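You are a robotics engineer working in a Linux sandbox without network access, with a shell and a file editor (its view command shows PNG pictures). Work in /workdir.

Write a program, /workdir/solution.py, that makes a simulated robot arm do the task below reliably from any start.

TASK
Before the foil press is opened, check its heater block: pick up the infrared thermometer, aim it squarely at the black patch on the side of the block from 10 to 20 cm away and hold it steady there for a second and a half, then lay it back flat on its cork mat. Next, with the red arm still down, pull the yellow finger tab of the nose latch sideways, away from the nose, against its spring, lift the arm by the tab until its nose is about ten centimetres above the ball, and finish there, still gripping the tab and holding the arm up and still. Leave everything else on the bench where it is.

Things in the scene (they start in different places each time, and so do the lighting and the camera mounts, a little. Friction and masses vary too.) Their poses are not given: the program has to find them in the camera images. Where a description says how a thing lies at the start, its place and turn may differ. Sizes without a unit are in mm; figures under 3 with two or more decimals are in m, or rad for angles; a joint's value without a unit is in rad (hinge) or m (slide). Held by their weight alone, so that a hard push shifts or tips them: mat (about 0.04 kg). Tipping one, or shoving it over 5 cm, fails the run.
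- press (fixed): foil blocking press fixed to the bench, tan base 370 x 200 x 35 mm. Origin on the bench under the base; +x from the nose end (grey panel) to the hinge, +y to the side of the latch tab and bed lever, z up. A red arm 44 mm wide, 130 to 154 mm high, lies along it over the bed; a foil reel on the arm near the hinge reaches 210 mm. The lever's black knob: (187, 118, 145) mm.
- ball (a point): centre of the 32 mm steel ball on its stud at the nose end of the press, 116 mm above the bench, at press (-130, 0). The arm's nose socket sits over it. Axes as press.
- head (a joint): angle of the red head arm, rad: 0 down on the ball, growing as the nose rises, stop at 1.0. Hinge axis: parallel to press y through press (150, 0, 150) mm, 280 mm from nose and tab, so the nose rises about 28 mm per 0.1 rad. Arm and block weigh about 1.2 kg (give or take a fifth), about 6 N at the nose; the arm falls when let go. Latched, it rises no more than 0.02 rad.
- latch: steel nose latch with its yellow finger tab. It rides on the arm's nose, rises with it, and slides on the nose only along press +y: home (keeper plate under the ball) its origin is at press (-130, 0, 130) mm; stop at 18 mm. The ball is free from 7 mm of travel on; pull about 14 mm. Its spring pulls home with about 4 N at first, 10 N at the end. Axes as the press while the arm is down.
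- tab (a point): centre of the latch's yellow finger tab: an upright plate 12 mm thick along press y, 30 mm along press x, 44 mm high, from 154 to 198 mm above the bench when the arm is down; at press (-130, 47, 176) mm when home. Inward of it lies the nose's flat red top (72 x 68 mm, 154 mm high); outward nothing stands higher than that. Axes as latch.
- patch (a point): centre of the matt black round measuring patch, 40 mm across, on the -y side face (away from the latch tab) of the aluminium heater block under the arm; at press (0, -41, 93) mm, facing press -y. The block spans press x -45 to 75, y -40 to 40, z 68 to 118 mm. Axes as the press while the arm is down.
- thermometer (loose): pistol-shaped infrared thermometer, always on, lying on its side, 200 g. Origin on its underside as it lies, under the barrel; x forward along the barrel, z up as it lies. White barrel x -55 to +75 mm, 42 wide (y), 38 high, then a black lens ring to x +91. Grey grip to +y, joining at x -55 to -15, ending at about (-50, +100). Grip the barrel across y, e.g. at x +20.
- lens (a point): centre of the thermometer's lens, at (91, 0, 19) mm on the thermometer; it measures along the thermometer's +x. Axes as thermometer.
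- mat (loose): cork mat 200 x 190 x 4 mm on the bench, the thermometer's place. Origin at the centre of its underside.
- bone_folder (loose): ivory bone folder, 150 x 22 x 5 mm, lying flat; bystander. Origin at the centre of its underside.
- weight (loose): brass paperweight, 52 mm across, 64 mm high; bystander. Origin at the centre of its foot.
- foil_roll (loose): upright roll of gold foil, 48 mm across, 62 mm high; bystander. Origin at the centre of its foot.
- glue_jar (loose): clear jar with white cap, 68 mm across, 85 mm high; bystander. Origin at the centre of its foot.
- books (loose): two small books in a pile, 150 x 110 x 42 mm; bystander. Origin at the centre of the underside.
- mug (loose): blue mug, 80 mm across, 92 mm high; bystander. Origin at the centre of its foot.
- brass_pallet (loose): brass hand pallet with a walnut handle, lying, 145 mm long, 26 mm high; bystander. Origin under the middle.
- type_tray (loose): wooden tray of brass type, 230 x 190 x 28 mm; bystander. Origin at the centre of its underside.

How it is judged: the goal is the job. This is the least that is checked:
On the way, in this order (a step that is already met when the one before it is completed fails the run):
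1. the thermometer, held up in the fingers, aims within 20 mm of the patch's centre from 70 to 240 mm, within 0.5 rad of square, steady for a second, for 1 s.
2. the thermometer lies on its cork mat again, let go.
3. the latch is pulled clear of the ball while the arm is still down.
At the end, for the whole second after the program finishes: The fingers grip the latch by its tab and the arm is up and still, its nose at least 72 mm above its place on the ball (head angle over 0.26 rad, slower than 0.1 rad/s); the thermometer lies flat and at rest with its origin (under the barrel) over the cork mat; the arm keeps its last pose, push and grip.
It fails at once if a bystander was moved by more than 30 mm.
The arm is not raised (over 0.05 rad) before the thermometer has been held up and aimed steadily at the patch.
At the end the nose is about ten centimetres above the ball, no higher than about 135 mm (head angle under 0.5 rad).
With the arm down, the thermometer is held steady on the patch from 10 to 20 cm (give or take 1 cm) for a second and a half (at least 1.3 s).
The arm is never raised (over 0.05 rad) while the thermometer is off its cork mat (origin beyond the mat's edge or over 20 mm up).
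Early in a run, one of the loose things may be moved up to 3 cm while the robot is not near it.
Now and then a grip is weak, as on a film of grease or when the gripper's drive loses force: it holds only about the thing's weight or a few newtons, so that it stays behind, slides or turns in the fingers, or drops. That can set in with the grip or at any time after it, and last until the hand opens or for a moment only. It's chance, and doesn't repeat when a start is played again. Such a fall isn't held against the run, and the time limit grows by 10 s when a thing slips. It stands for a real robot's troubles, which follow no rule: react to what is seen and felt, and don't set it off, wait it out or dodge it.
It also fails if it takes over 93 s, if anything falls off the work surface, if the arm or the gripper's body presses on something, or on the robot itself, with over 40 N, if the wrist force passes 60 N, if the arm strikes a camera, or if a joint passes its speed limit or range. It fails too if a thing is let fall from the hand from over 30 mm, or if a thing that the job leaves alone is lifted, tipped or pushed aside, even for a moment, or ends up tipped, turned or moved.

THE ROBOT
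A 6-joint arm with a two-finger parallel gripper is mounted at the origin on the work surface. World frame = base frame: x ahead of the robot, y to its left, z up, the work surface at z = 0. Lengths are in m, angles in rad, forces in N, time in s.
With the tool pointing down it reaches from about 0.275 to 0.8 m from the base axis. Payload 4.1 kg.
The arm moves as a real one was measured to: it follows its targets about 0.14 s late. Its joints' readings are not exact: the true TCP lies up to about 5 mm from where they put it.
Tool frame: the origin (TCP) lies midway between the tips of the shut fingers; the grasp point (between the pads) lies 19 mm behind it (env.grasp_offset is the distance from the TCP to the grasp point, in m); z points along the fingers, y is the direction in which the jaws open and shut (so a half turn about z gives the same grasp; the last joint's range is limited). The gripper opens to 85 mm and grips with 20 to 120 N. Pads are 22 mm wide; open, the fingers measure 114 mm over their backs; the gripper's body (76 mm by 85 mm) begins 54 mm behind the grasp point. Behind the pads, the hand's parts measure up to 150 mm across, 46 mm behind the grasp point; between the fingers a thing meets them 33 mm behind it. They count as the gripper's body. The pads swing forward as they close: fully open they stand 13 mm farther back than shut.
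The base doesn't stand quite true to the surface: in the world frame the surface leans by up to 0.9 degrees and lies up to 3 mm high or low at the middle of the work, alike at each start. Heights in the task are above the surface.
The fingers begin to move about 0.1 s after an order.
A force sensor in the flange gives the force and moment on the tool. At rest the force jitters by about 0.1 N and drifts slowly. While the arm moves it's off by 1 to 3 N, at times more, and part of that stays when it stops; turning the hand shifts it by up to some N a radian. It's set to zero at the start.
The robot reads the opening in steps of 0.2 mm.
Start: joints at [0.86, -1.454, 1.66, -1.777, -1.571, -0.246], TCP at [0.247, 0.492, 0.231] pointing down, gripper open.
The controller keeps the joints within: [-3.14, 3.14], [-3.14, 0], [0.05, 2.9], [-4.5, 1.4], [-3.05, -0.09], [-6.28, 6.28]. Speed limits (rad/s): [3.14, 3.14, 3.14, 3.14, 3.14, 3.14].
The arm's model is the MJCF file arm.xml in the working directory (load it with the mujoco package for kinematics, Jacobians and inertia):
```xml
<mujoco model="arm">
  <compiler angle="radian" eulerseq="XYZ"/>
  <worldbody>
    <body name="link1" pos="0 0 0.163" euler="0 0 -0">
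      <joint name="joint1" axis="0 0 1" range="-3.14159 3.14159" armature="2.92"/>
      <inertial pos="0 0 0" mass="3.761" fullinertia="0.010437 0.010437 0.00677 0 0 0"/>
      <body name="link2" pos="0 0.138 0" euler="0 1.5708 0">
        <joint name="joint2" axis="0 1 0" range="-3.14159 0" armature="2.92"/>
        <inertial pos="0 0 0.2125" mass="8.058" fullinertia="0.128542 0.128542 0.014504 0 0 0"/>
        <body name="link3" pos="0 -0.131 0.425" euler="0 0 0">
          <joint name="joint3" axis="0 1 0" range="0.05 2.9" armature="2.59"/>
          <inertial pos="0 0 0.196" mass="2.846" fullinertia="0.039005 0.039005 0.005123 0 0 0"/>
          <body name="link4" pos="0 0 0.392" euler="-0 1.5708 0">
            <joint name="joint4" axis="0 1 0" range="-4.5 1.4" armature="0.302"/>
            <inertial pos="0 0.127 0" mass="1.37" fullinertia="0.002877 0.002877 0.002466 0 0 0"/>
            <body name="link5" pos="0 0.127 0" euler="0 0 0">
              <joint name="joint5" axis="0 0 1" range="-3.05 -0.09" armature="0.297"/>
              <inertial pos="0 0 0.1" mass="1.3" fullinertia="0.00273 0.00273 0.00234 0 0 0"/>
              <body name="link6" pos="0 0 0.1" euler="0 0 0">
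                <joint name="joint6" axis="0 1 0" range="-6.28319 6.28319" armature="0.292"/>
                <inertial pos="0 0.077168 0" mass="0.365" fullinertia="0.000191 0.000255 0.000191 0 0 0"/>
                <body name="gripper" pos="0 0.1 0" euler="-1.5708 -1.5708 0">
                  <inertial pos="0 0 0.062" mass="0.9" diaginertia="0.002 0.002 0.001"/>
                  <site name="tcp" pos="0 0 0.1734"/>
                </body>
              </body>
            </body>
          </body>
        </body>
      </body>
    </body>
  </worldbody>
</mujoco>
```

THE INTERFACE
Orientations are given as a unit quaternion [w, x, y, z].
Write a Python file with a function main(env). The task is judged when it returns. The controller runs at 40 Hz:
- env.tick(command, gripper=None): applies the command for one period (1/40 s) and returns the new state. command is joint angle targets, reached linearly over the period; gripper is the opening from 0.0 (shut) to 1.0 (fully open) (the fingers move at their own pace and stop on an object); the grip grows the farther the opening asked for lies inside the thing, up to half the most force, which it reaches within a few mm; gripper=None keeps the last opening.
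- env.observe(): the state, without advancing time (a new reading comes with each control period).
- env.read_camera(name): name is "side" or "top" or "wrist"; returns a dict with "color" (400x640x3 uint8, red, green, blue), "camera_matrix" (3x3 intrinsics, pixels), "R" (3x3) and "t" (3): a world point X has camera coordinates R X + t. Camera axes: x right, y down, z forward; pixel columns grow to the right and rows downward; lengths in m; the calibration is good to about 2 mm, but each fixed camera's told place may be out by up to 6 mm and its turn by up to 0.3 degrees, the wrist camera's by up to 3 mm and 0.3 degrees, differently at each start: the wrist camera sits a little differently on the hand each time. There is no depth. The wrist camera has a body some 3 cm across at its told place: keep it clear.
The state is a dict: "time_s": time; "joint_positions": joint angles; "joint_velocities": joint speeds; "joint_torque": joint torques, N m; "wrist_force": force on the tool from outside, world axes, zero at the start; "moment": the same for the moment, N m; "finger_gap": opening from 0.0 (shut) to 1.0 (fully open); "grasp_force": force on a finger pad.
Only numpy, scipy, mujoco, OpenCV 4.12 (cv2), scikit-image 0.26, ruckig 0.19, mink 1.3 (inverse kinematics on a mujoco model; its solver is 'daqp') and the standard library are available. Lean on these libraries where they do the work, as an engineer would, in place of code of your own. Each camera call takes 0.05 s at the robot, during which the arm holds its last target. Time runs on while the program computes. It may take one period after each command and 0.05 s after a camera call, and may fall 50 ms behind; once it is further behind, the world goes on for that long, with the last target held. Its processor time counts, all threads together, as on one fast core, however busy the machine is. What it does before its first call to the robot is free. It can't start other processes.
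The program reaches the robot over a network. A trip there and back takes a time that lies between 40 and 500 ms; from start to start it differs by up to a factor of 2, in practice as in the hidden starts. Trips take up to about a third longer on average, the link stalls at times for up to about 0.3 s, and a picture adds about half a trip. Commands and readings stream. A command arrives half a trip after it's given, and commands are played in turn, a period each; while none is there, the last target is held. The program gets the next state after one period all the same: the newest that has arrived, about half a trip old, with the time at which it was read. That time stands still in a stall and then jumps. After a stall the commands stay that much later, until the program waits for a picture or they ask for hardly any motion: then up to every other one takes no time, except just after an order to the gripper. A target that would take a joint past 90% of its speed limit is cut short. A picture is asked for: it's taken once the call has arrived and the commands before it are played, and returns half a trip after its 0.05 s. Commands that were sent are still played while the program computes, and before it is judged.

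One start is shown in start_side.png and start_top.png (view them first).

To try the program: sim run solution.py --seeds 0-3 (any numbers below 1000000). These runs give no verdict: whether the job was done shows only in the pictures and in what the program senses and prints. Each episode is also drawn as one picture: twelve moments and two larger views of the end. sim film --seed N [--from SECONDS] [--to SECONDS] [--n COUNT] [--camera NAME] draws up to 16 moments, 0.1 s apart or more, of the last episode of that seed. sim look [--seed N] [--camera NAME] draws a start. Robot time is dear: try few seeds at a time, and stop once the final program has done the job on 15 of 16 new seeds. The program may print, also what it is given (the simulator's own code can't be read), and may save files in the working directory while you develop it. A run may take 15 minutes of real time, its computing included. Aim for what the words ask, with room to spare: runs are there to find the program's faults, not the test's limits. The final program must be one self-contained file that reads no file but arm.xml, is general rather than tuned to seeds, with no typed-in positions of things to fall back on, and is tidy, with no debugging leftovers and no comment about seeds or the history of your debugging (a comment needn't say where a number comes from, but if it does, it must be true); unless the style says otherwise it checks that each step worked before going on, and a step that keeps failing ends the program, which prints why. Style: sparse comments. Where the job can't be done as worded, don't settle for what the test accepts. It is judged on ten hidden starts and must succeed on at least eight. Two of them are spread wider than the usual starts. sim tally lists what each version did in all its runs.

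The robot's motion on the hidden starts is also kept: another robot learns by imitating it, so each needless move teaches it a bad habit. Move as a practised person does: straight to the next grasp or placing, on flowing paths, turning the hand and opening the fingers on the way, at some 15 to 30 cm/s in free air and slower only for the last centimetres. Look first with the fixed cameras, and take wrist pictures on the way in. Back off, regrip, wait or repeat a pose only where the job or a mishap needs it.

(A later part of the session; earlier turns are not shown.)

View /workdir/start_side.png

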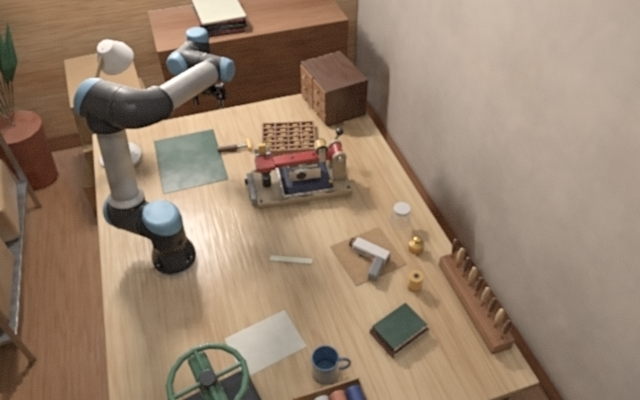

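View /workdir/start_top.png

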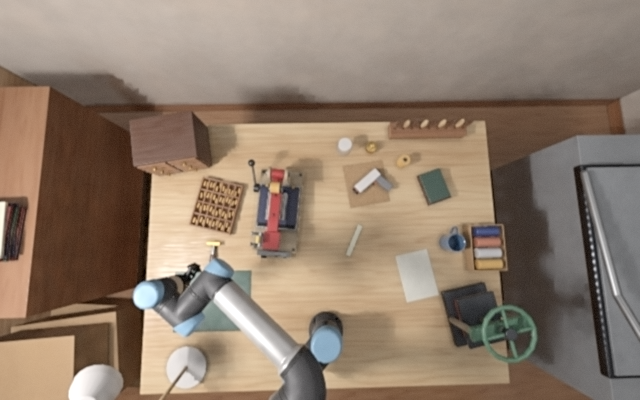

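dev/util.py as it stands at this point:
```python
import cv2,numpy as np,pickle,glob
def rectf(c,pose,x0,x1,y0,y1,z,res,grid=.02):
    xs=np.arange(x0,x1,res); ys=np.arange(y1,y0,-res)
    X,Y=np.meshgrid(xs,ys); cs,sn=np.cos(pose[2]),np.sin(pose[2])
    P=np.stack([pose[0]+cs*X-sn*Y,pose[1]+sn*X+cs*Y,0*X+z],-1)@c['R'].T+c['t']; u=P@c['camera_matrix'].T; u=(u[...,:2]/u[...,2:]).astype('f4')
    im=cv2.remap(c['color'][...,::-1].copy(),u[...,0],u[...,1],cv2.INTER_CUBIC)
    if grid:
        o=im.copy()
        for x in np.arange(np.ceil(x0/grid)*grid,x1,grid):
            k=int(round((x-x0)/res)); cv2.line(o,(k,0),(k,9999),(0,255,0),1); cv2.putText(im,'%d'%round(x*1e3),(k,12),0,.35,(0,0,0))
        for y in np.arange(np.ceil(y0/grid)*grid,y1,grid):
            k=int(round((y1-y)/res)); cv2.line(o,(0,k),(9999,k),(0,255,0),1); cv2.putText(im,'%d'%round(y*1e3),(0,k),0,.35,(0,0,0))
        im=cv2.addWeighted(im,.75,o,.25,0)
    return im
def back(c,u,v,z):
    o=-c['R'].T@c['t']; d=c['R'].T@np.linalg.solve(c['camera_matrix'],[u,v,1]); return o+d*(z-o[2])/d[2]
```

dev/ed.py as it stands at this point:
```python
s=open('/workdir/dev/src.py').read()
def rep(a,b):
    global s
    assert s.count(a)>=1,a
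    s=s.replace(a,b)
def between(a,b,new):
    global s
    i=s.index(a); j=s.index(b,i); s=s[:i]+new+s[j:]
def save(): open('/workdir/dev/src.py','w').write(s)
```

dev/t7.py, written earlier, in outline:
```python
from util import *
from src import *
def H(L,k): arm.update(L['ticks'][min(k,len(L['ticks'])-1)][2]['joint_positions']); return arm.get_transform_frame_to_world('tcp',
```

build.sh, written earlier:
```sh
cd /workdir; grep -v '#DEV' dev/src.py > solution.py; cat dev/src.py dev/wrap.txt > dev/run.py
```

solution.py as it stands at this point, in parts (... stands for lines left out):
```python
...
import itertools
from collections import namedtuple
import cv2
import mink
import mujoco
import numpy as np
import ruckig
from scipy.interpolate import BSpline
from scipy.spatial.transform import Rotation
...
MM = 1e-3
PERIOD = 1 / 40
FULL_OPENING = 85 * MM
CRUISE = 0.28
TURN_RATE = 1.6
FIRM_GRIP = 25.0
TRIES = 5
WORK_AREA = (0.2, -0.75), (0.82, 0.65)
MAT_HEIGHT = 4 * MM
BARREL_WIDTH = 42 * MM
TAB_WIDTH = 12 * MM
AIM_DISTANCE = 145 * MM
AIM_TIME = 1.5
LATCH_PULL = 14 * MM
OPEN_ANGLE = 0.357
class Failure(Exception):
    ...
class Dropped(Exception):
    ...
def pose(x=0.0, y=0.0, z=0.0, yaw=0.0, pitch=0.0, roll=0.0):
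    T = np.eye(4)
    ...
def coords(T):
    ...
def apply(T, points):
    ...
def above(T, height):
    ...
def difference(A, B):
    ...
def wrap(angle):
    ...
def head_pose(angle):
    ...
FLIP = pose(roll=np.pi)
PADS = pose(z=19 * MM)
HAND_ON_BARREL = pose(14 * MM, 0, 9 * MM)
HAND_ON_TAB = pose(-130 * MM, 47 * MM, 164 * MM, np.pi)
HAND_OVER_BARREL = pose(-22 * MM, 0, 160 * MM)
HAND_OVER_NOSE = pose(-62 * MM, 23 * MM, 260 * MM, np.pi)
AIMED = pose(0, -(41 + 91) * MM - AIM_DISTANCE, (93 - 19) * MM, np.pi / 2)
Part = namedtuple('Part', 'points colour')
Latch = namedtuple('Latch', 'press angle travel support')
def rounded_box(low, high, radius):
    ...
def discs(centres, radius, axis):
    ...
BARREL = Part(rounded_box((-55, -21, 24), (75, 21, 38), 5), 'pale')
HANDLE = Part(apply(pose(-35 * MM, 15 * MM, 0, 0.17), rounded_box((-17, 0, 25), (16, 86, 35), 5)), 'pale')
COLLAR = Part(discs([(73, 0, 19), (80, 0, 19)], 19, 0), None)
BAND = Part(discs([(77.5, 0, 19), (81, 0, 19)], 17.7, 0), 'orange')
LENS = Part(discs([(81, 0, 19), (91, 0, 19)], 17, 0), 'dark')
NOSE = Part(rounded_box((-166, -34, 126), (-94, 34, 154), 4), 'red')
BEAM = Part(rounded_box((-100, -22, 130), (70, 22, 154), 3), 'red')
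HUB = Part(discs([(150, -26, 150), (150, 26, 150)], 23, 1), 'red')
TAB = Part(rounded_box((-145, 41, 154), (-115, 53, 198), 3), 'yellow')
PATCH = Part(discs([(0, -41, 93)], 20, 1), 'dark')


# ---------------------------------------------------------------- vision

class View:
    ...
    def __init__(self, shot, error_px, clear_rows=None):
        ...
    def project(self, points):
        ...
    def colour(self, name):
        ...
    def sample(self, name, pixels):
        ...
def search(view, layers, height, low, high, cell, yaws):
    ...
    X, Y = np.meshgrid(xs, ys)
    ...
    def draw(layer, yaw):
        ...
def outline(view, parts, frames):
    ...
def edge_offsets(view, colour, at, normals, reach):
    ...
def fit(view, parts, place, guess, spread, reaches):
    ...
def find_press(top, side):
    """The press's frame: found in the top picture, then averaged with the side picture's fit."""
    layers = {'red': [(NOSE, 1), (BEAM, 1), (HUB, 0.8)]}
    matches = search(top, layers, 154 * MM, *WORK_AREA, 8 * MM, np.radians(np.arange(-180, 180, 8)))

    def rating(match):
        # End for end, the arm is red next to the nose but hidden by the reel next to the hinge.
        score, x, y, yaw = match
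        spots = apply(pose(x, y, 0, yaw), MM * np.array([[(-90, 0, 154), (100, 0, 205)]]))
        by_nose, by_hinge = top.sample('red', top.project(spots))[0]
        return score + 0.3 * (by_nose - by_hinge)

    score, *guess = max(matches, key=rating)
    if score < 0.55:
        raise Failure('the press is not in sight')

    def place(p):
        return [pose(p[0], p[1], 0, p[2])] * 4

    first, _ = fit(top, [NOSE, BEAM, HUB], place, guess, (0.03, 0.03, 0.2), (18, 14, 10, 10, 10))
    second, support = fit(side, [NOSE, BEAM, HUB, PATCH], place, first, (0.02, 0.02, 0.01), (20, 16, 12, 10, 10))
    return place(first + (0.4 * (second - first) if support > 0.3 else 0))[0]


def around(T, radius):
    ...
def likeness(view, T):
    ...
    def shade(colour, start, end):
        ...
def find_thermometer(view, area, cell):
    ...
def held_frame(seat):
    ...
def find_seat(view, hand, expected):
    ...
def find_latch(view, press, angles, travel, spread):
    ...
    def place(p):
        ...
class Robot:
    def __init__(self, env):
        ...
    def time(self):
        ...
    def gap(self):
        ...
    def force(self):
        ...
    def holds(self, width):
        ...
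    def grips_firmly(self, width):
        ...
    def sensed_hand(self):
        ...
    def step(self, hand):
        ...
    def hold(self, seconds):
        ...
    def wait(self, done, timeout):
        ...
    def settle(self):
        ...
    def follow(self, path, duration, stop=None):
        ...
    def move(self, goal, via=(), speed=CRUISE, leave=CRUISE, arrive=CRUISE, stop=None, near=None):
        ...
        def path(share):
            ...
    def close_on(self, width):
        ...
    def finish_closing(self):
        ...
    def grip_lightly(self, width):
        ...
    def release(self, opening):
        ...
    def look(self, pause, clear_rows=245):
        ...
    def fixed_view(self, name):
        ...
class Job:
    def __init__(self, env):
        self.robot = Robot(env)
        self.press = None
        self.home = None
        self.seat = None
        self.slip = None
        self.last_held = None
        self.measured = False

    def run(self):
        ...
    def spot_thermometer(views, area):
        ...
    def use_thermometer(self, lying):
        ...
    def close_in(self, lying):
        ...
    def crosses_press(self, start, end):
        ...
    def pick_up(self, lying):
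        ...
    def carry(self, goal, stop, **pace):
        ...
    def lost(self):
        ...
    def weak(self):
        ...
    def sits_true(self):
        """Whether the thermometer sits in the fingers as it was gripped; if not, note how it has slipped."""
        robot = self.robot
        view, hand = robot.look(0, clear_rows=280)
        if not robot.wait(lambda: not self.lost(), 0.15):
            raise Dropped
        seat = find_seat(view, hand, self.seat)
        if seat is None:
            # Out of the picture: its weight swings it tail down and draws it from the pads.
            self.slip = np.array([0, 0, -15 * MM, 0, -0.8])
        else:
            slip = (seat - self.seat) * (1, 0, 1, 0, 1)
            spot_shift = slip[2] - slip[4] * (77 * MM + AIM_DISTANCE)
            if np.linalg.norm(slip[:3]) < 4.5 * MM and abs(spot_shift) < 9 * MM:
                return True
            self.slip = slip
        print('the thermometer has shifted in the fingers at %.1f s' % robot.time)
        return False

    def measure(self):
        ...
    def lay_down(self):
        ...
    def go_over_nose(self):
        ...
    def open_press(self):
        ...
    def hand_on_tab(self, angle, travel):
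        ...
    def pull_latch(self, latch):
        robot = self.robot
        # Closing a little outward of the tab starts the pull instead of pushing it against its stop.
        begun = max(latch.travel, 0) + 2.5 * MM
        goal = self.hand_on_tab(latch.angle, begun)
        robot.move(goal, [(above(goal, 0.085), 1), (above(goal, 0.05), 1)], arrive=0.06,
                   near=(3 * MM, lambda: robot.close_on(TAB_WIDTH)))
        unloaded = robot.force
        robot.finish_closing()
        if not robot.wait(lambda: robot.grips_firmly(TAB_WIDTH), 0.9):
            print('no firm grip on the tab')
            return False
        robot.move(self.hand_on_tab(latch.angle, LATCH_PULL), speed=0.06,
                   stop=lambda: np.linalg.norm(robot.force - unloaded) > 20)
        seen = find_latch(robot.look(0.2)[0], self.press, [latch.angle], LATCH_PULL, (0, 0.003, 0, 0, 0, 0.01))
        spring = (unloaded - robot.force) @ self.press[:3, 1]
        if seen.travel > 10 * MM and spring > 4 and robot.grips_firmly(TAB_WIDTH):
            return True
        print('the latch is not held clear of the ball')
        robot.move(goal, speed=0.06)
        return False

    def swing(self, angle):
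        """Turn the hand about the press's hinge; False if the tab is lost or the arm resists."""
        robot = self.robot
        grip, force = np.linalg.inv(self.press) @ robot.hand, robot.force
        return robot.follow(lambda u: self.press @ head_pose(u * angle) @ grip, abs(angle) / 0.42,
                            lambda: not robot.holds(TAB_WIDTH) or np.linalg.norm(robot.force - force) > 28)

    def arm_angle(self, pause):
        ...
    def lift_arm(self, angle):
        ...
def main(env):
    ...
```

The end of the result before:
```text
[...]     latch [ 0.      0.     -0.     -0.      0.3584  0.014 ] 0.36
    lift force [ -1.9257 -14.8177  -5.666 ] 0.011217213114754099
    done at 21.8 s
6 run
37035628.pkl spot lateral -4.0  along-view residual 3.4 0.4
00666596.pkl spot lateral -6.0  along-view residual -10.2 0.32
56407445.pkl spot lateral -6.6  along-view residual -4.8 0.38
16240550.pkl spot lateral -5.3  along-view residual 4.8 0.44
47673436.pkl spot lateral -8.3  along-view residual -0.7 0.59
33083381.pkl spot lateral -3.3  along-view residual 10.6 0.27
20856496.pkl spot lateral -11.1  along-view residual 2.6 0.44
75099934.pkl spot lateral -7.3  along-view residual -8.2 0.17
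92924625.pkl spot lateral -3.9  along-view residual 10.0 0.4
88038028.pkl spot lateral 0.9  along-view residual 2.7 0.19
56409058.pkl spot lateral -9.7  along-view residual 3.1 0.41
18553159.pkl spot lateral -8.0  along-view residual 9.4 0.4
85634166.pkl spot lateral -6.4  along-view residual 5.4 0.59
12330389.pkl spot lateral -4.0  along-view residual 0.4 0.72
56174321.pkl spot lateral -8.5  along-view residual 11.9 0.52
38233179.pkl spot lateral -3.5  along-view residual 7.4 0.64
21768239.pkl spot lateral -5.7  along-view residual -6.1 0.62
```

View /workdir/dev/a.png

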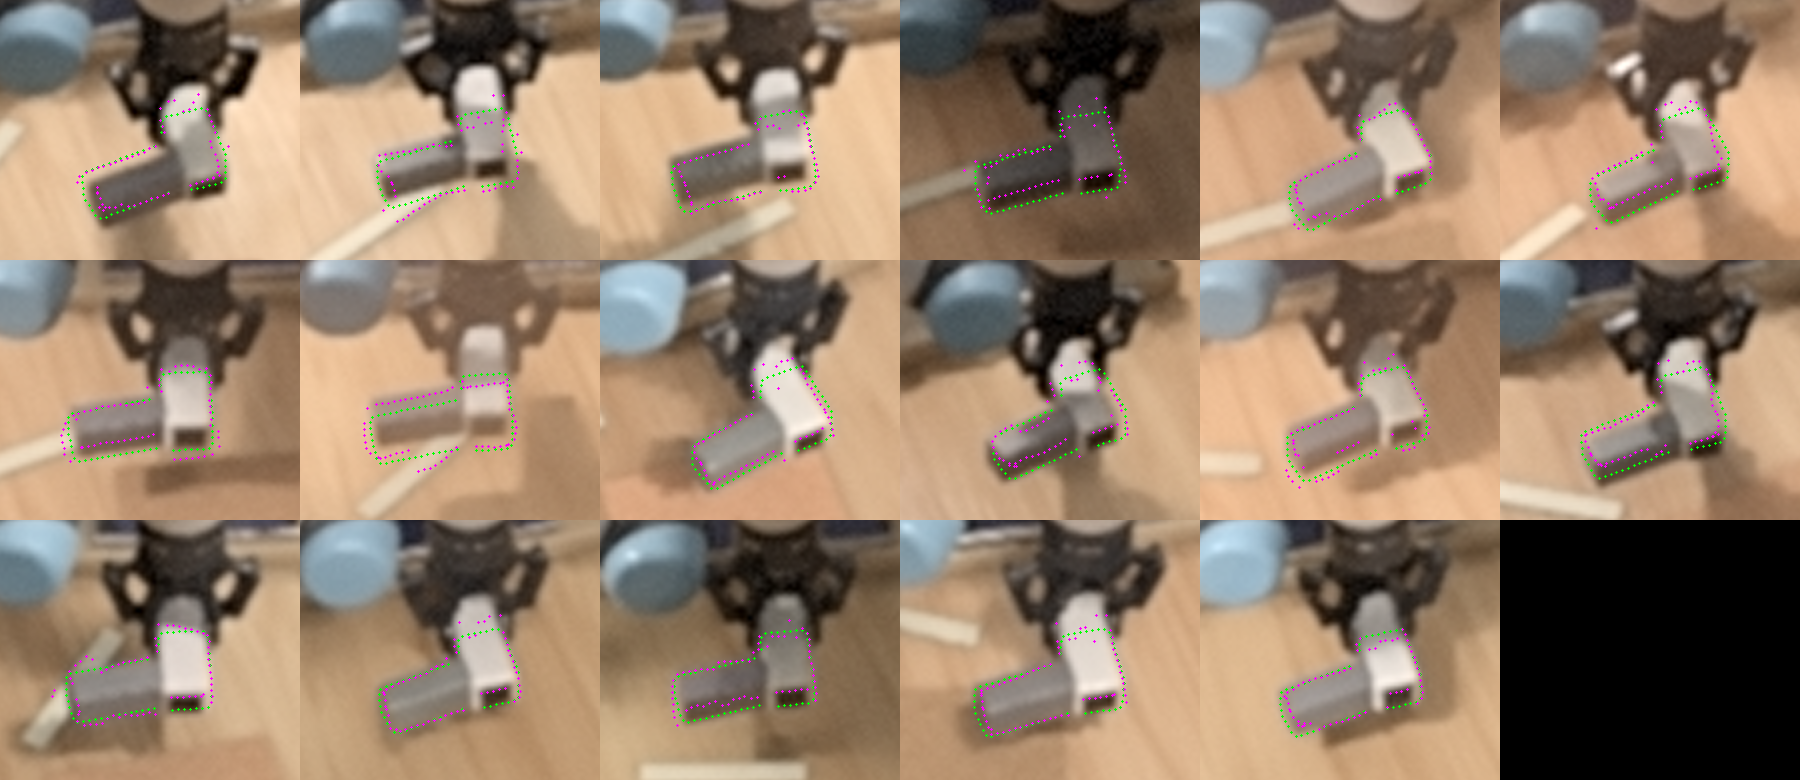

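```bash
cd /workdir; cat > dev/t13.py <<'E'
from util import *
from src import *
import io,contextlib,sys
np.set_printoptions(precision=1,suppress=True,linewidth=160)
REEL=Part(discs([(102,-26,182),(102,26,182)],32,1),None); R=[]; seen=set(); acc={'top':[],'side':[]}
for f in sorted(glob.glob('data/log*'))[1:]:
  with contextlib.redirect_stdout(io.StringIO()):
    L=pickle.load(open(f,'rb')); S=L['shots']; top,side=View(S[0][3],6),View(S[1][3],6)
    I=[i for i in range(3,len(S)-1) if S[i][0]=='top' and S[i+1][0]=='wrist' and S[i+1][3]['R'][1,0]>.5]
    if not I or round(top.t[0],5) in seen: continue
    seen.add(round(top.t[0],5)); press=find_press(top,side)
    l=find_latch(View(S[I[0]+1][3],2,245),press,[0],0,(.02,.02,.006,.04,0,0)); pw=(l.press@pose(-.13,0,0))
    pl=lambda p:[press@pose(p[0],p[1],0,p[2])]*5; r=[(np.linalg.inv(press)@pw)[0,3]+.13]
    for v,parts in((top,[NOSE,BEAM,HUB]),(top,[NOSE,BEAM,REEL]),(top,[BEAM,HUB,REEL]),(side,[NOSE,BEAM,HUB,PATCH]),(side,[NOSE,BEAM,REEL]),(side,[PATCH])):
        r.append(fit(v,parts,pl,(0,0,0),(.02,.02,.01),(20,16,12,10,10))[0][0])
    R.append(r); g=coords(press)[[0,1,3]]
    acc['top'].append(rectf(S[0][3],g,-.22,.22,-.1,.1,.154,.0005,0)); acc['side'].append(rectf(S[1][3],g,-.22,.22,-.1,.1,.154,.0005,0))
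R=np.array(R)*1e3; print('wrist | top all, nose, hub | side all, nose, patch'); print(R); print(R.mean(0)); print((R-R[:,:1]).mean(0),(R-R[:,:1]).std(0))
im=np.mean(acc['top'],0).astype('u1')
for x in(-166,-94,70,127,173): cv2.line(im,((x+220)*2,0),((x+220)*2,400),(0,255,0))
cv2.imwrite('dev/a.png',im)
E
python dev/t13.py
```

View /workdir/dev/a.png

```text
wrist | top all, nose, hub | side all, nose, patch
[[ 1.4 -0.7  4.5 -1.8  1.3  1.4  0. ]
 [10.2 -0.5  1.1 -2.   4.   8.9  0. ]
 [ 6.   0.2 -0.2  0.7 -0.5  0.1  0. ]
 [ 1.2  1.1  1.5  0.9 -2.1 -1.   0. ]
 [ 5.  -1.6  5.7 -1.3  3.6  4.7  0. ]
 [ 8.5  0.2 -0.3  1.1  0.5  1.1  0. ]
 [ 7.1 -3.1  4.5 -2.7  7.2  7.4  0. ]
 [ 5.3 -1.5  4.4 -1.1  3.3  4.5  0. ]
 [ 2.   2.4  7.   1.4 -4.9 -3.4  0. ]
 [ 9.8 -0.9  4.2 -2.1  1.8  3.5  0. ]
 [ 6.  -1.5  5.3 -1.  -1.3  0.   0. ]
 [ 5.9  1.2  6.3 -0.5 -2.1 -1.9  0. ]
 [13.6 -3.3  4.2 -3.3  7.6 11.   0. ]
 [11.4 -1.6  3.5 -2.2  4.2  6.7  0. ]
 [ 6.4 -0.7  1.4 -2.9  2.   2.6  0. ]
 [10.5 -1.8  5.3 -2.2  4.1  8.4  0. ]
 [ 7.1 -1.5  6.4 -0.7  2.9  3.7  0. ]
 [ 2.8 -1.6  5.1 -2.7  4.5  4.4  0. ]
 [ 6.8 -1.5  0.3 -0.1  4.4  6.7  0. ]]
[ 6.7 -0.9  3.7 -1.2  2.1  3.6  0. ]
[ 0.  -7.6 -3.  -7.9 -4.6 -3.1 -6.7] [0.  4.2 4.3 4.2 3.  2.8 3.3]
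```

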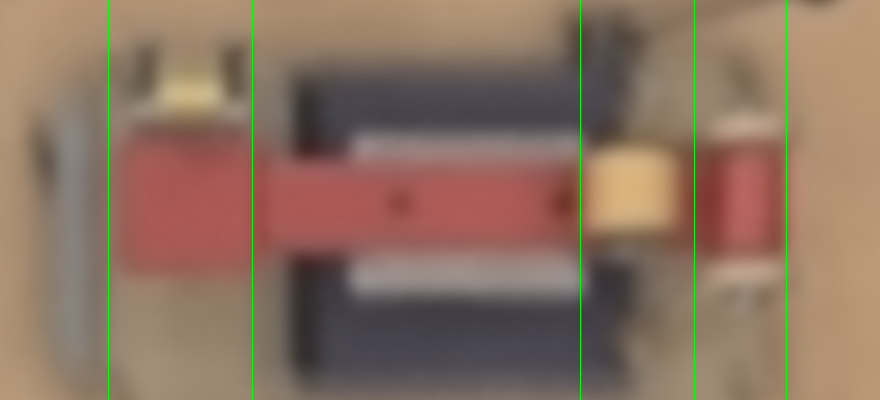

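```bash
cd /workdir; PYTHONPATH=dev python - <<'E'
from ed import *
rep("TAB = Part(","REEL = Part(rounded_box((62, -32, 130), (140, 32, 210), 1), None)\nTAB = Part(")
rep("p[2])] * 4\n","p[2])] * 5\n")
rep("fit(top, [NOSE, BEAM, HUB],","fit(top, [NOSE, BEAM, HUB, REEL],")
rep("fit(side, [NOSE, BEAM, HUB, PATCH], place, first, (0.02, 0.02, 0.01), (20, 16, 12, 10, 10))","fit(side, [NOSE, BEAM, HUB, REEL, PATCH], place, first, (0.02, 0.02, 0.01),\n                          (20, 16, 12, 10, 10))")
rep("place(first + (0.4 * (second - first) if support > 0.3 else 0))[0]","place((first + second) / 2 if support > 0.3 else first)[0]")
save()
E
cat > dev/t13.py <<'E'
from util import *
from src import *
import io,contextlib,sys
np.set_printoptions(precision=1,suppress=True,linewidth=160)
R=[]; seen=set()
for f in sorted(glob.glob('data/log*'))[1:]:
  with contextlib.redirect_stdout(io.StringIO()) as o:
    L=pickle.load(open(f,'rb')); S=L['shots']; top,side=View(S[0][3],6),View(S[1][3],6)
    I=[i for i in range(3,len(S)-1) if S[i][0]=='top' and S[i+1][0]=='wrist' and S[i+1][3]['R'][1,0]>.5]
    if not I or round(top.t[0],5) in seen: continue
    seen.add(round(top.t[0],5)); press=find_press(top,side); sup=float(o.getvalue().split()[-1])
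    l=find_latch(View(S[I[0]+1][3],2,245),press,[0],0,(.02,.02,.006,.04,0,0)); D=np.linalg.inv(press)@l.press
    R.append([*(D[:3,3]*1e3),coords(D)[3]*1e3,sup*100,l.support*100])
R=np.array(R); print(R,R.mean(0),R.std(0),sep='\n')
E
python dev/t13.py
```

```text
[[ -0.5  -6.1   1.7  -2.4  65.9  80.2]
 [ 12.9  -8.9  -0.3  -3.   42.2  73.8]
 [  5.7  -0.4   4.7  37.7  56.   69.7]
 [  1.7  -6.2   2.   -4.2  57.1  84.1]
 [  3.9  -3.3   0.   25.6  69.5  76.4]
 [  7.7   0.8   3.4  11.4  46.7  77.2]
 [  5.9  -0.5   3.2  -0.9  44.3  86. ]
 [  3.4   0.3   0.7   4.9  59.2  79.9]
 [  0.9  -4.4   1.5   3.1  43.6  83.2]
 [  6.6  -2.7  -3.7  13.8  79.8  83.6]
 [  2.6  -9.9   0.6   6.2  49.2  68.6]
 [  6.9  -8.3   2.4  13.6  78.8  66.1]
 [ 12.9  -5.1  -1.7   0.8  58.   87.4]
 [  9.2  -5.7   4.   17.7  55.7  64.3]
 [  6.1  -7.7   1.1   9.5  57.6  81.2]
 [ 10.1  -0.3   2.5   6.2  72.4  84.6]
 [  6.7 -10.5   4.2 -19.6  51.3  59.8]
 [  3.4 -11.5  -0.2  -0.3  76.8  74.9]
 [  5.9   2.9   3.5  12.1  70.1  71.3]]
[ 5.9 -4.6  1.6  7.  59.7 76.4]
[ 3.6  4.1  2.1 12.  11.8  7.8]
```

```bash
cd /workdir; for r in 20 18; do sed -i -E "s/(\(150, 26, 150\)\]), [0-9]+, 1/\1, $r, 1/" dev/src.py; python dev/t13.py | tail -2; done; cp dev/src.py /tmp/src_hub.py; sed -i 's/\[NOSE, BEAM, HUB, REEL/[NOSE, BEAM, REEL/' dev/src.py; python dev/t13.py | tail -2; cp /tmp/src_hub.py dev/src.py
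cat > dev/t14.py <<'E'
from t7 import *
import io,contextlib
ims=[]
for f in sorted(glob.glob('data/log*'))[1:]:
  with contextlib.redirect_stdout(io.StringIO()):
    L=pickle.load(open(f,'rb')); S=L['shots']; top,side=View(S[0][3],6),View(S[1][3],6)
    I=[i for i in range(3,len(S)-1) if S[i][0]=='top' and S[i+1][0]=='wrist' and S[i+1][3]['R'][1,0]>.5]
    if not I: continue
    v=View(S[I[0]+1][3],2,245); l=find_latch(v,find_press(top,side),[0],0,(.02,.02,.006,.04,0,0))
  if l.support<.72: ims.append(overlay(v,[NOSE,BEAM,TAB],[l.press]*3,(170,20,190,230),3,None,4))
cv2.imwrite('dev/a.png',np.vstack([np.hstack(ims[:3]),np.hstack(ims[3:6])]))
E
python dev/t14.py
```

View /workdir/dev/a.png

```text
[ 4.  -4.6  1.6  8.  62.5 76.6]
[ 3.3  4.2  2.1 12.1 13.1  7.6]
[ 3.  -4.6  1.6  7.6 63.1 76.6]
[ 3.1  4.2  2.1 12.4 14.1  7.5]
[ 2.  -4.5  1.6 10.6 64.7 76.6]
[ 3.   4.2  2.1 12.2 14.3  7.6]
```

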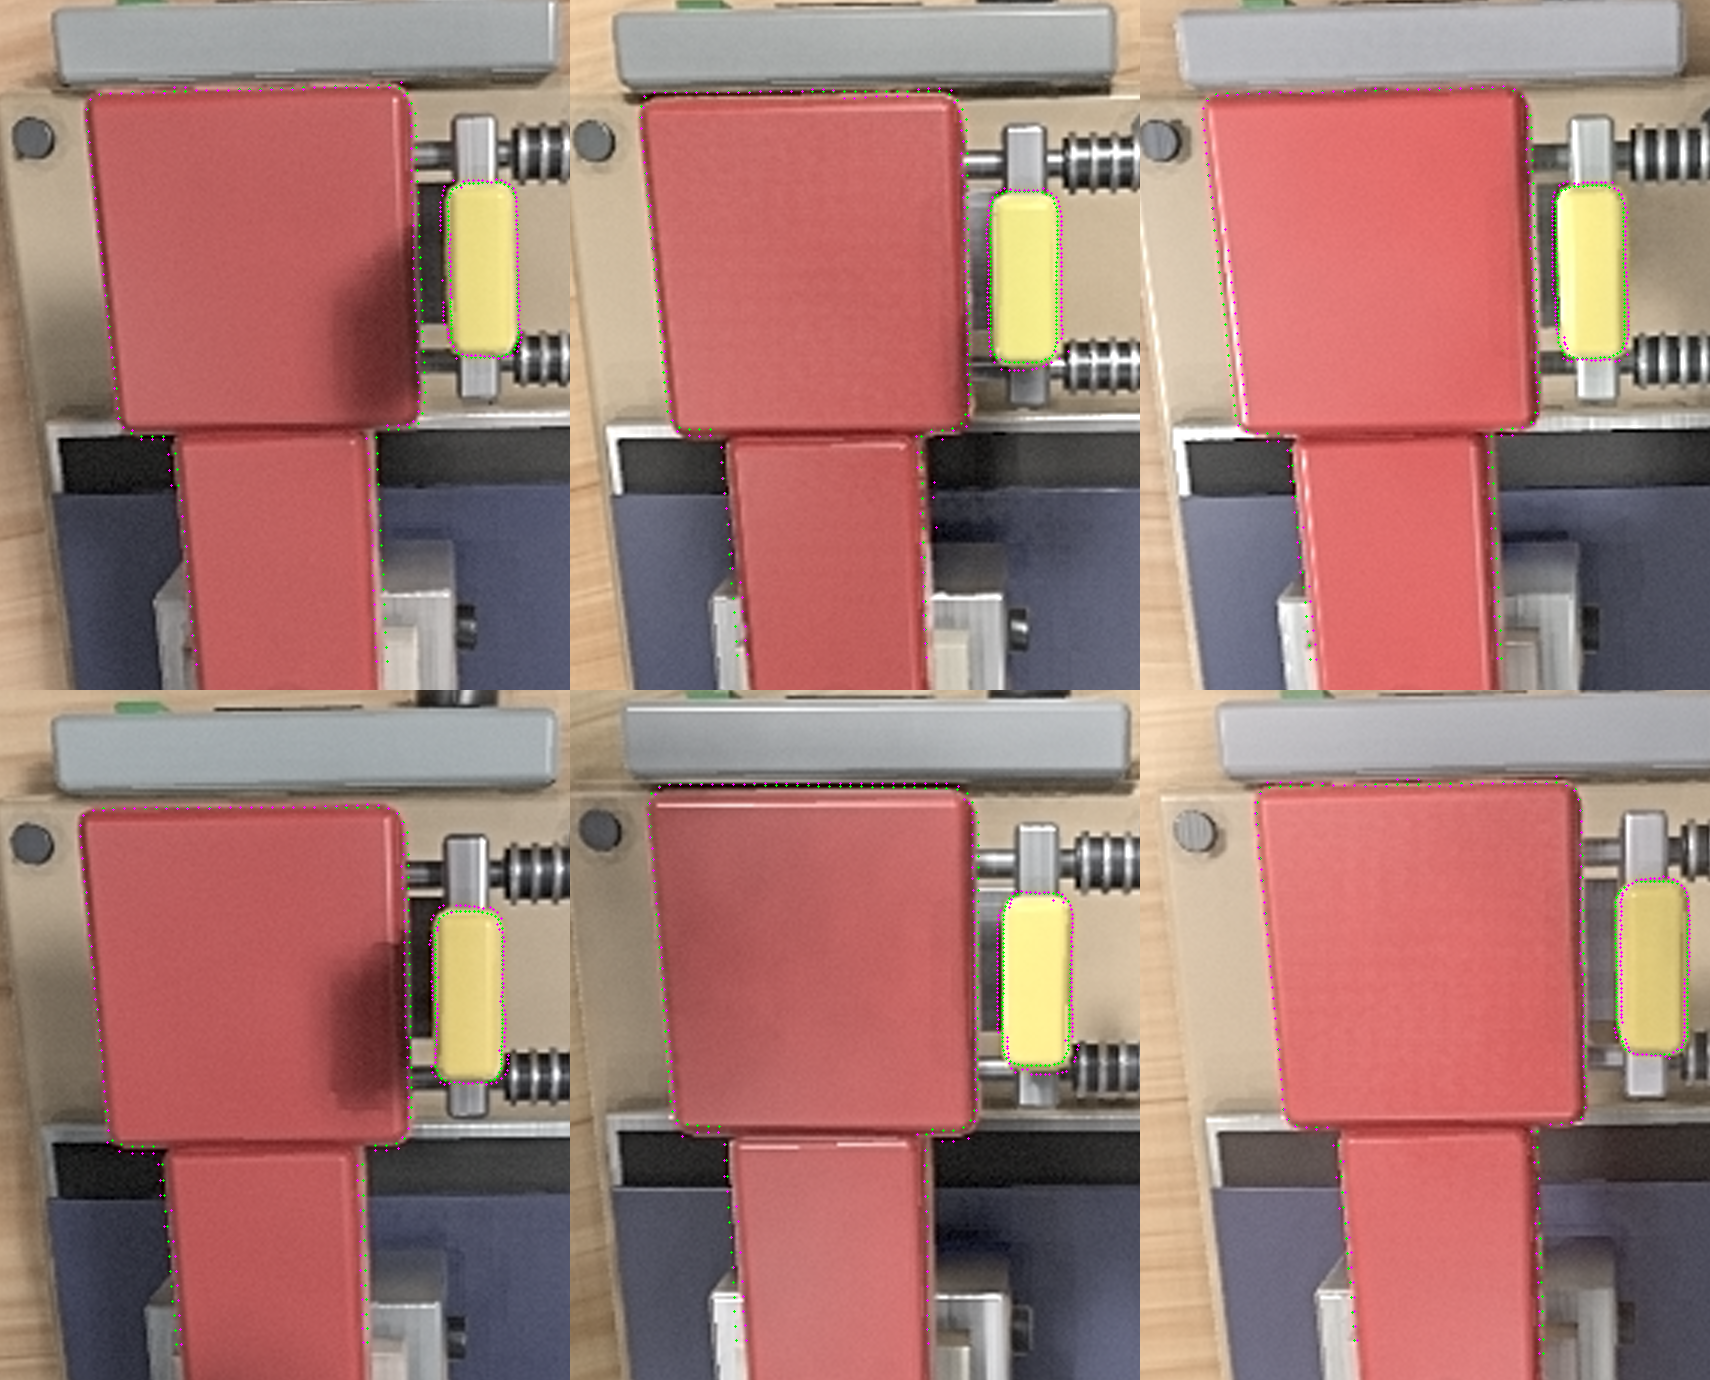

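```bash
cd /workdir; sed -i -E "s/(\(150, 26, 150\)\]), [0-9]+, 1/\1, 21, 1/; s/\[NOSE, BEAM, HUB, REEL/[NOSE, BEAM, REEL/; s/p\[2\]\)\] \* 5/p[2])] * 4/; s/abs\(spot_shift\) < 9/abs(spot_shift) < 10/" dev/src.py; PYTHONPATH=dev python - <<'E'
from ed import *
rep("(0.02, 0.02, 0.01),\n                          (20, 16, 12, 10, 10))","(0.02, 0.02, 0.01), (20, 16, 12, 10, 10))")
rep("        self.measured = False\n","        self.unloaded = None\n        self.measured = False\n")
rep("        unloaded = robot.force\n","        self.unloaded = robot.force\n")
rep("speed=0.06,\n                   stop=lambda: np.linalg.norm(robot.force - unloaded) > 20)","speed=0.06, stop=self.strained)")
rep("(robot.force - unloaded)) #DEV","(robot.force - self.unloaded)) #DEV")
rep("spring = (unloaded - ","spring = (self.unloaded - ")
between("    def swing(","def main(",'''    def strained(self):
        return np.linalg.norm(self.robot.force - self.unloaded) > 30

    def swing(self, angle, gripping):
        """Turn the hand about the press's hinge for as long as gripping() holds and nothing jams."""
        grip = np.linalg.inv(self.press) @ self.robot.hand
        self.robot.follow(lambda u: self.press @ head_pose(u * angle) @ grip, abs(angle) / 0.42,
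                          lambda: not gripping(TAB_WIDTH) or self.strained())

    def arm_angle(self, pause):
        """The red arm's angle, and how far it has fallen behind the hand."""
        view, hand = self.robot.look(pause)
        lean = -coords(hand)[4]
        angle = find_latch(view, self.press, [lean, lean - 0.07], LATCH_PULL, (0, 0, 0, 0, 0.1, 0.01)).angle
        return angle, lean - angle

    def lift_arm(self, angle):
        """Raise the arm from this angle; if the grip fails, let it down again and return False."""
        robot = self.robot
        for _ in range(3):
            self.swing(OPEN_ANGLE - angle, robot.grips_firmly)
            robot.settle()
            if not robot.holds(TAB_WIDTH):
                break
            angle, lag = self.arm_angle(0.1)
            if lag > 0.012:
                # The tab has slid; a second look shows whether it is still sliding.
                before, (angle, lag) = lag, self.arm_angle(0.2)
                if lag > min(before + 0.004, 0.06):
                    break
            print('lift force', self.press[:3, :3].T @ (robot.force - self.unloaded), robot.gap) #DEV
            if not robot.grips_firmly(TAB_WIDTH) or self.strained():
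                break
            if angle > OPEN_ANGLE - 0.025:
                return True
        print('the lift failed at %.1f s' % robot.time)
        if robot.holds(TAB_WIDTH):
            self.swing(-np.clip(angle, 0, -coords(robot.hand)[4]), robot.holds)
        return False


''')
save()
E
sh dev/build.sh
mk(){ (cat dev/run.py dev/inj.txt; echo "PLAN=$2") > dev/$1.py; }
mk injB "[(1,100,112,41.9),(3,95,101,40)]"; sim run dev/injB.py --seeds 14; mk injA "[(2,68,75,38)]"; sim run dev/injA.py --seeds 22
```

```text
seed 14: ran (32.55 s, 0.54 s of it while the program computed)
  peaks (forces smoothed over 0.04 s; joint_speed as a share of its limit): {'wrist_N': 10.3, 'joint_speed': 0.26}
  printed:
    press 0.897716224193573 [ 0.5569  0.0691 -0.2313] [ 0.5587  0.0635 -0.2315] 0.6788990825688074
    thermo [ 0.5074 -0.2515  0.004   1.2913] 0.91 0.94
    thermo [ 0.5091 -0.2595  0.0038  1.3169] 0.9 0.97
    seat [-0.0002 -0.0004  0.0012  0.0069  0.0242] 0.84 0 0
    seat [-0.0001 -0.0001  0.0017  0.0059  0.0113] 0.91 0 0
    seat [ 0.     -0.      0.0015  0.0053  0.0127] 0.92 0 0
    the thermometer slipped out at 9.6 s
    thermo [ 0.5061 -0.1895  0.0037  1.6219] 0.89 0.98
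    seat [-0.0006  0.      0.0015  0.0111  0.0215] 0.83 0 0
    thermo [ 0.5078 -0.2516  0.004   1.2978] 0.89 0.93
    latch [ 0.0062 -0.0064  0.0007  0.009   0.      0.    ] 0.74
    latch [ 0.      0.0001  0.     -0.      0.      0.0134] 0.33
    pull force [-1.6926 -9.0067  3.2696]
    latch [ 0.      0.     -0.     -0.      0.3409  0.0139] 0.32
    latch [ 0.      0.     -0.     -0.      0.3339  0.0136] 0.37
    the lift failed at 23.1 s
    latch [-0.0003 -0.0001 -0.     -0.     -0.0002  0.0011] 0.86
    latch [ 0.      0.0002  0.     -0.     -0.0002  0.0138] 0.26
    pull force [-0.5464 -8.8334  2.4943]
    latch [ 0.      0.     -0.     -0.      0.3585  0.0141] 0.29
    lift force [-2.4312 -8.4143 -3.8458] 0.011217213114754099
    done at 31.1 s
    /workdir/data/log_1799222583596500446.pkl
seed 14 drawn, picture: /workdir/pics/film_31_14.png
1 run
seed 22: ran (26.9 s, 0.43 s of it while the program computed)
  peaks (forces smoothed over 0.04 s; joint_speed as a share of its limit): {'wrist_N': 12.14, 'joint_speed': 0.26}
  printed:
    press 0.8599168658256531 [ 0.5792  0.1468 -0.0241] [ 0.5794  0.1525 -0.0244] 0.5096153846153846
    thermo [ 0.4967 -0.179   0.004   1.2446] 0.93 0.94
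    thermo [ 0.4988 -0.1808  0.003   1.272 ] 0.9 0.92
    seat [-0.0007 -0.0001  0.001   0.0081  0.0226] 0.86 0 0
    seat [-0.0006  0.      0.0011  0.0079  0.012 ] 0.91 0 0
    seat [-0.0005 -0.0001  0.001   0.0082  0.0121] 0.91 0 0
    thermo [ 0.4973 -0.1791  0.004   1.253 ] 0.93 0.96
    latch [ 0.0034 -0.0035  0.0004  0.0212 -0.      0.    ] 0.79
    latch [ 0.      0.0002 -0.     -0.     -0.      0.0132] 0.37
    pull force [-0.9388 -8.7883  3.907 ]
    the lift failed at 18.5 s
    latch [-0.     -0.0003 -0.      0.     -0.0022  0.001 ] 0.9
    latch [ 0.     -0.     -0.     -0.     -0.0022  0.0126] 0.39
    pull force [-1.4741 -8.5742  2.8758]
    latch [ 0.     -0.     -0.      0.      0.3575  0.0134] 0.37
    lift force [-7.0419 -8.7171 -4.4373] 0.011217213114754099
    done at 25.5 s
    /workdir/data/log_1799222624156668099.pkl
seed 22 drawn, picture: /workdir/pics/film_32_22.png
1 run
```

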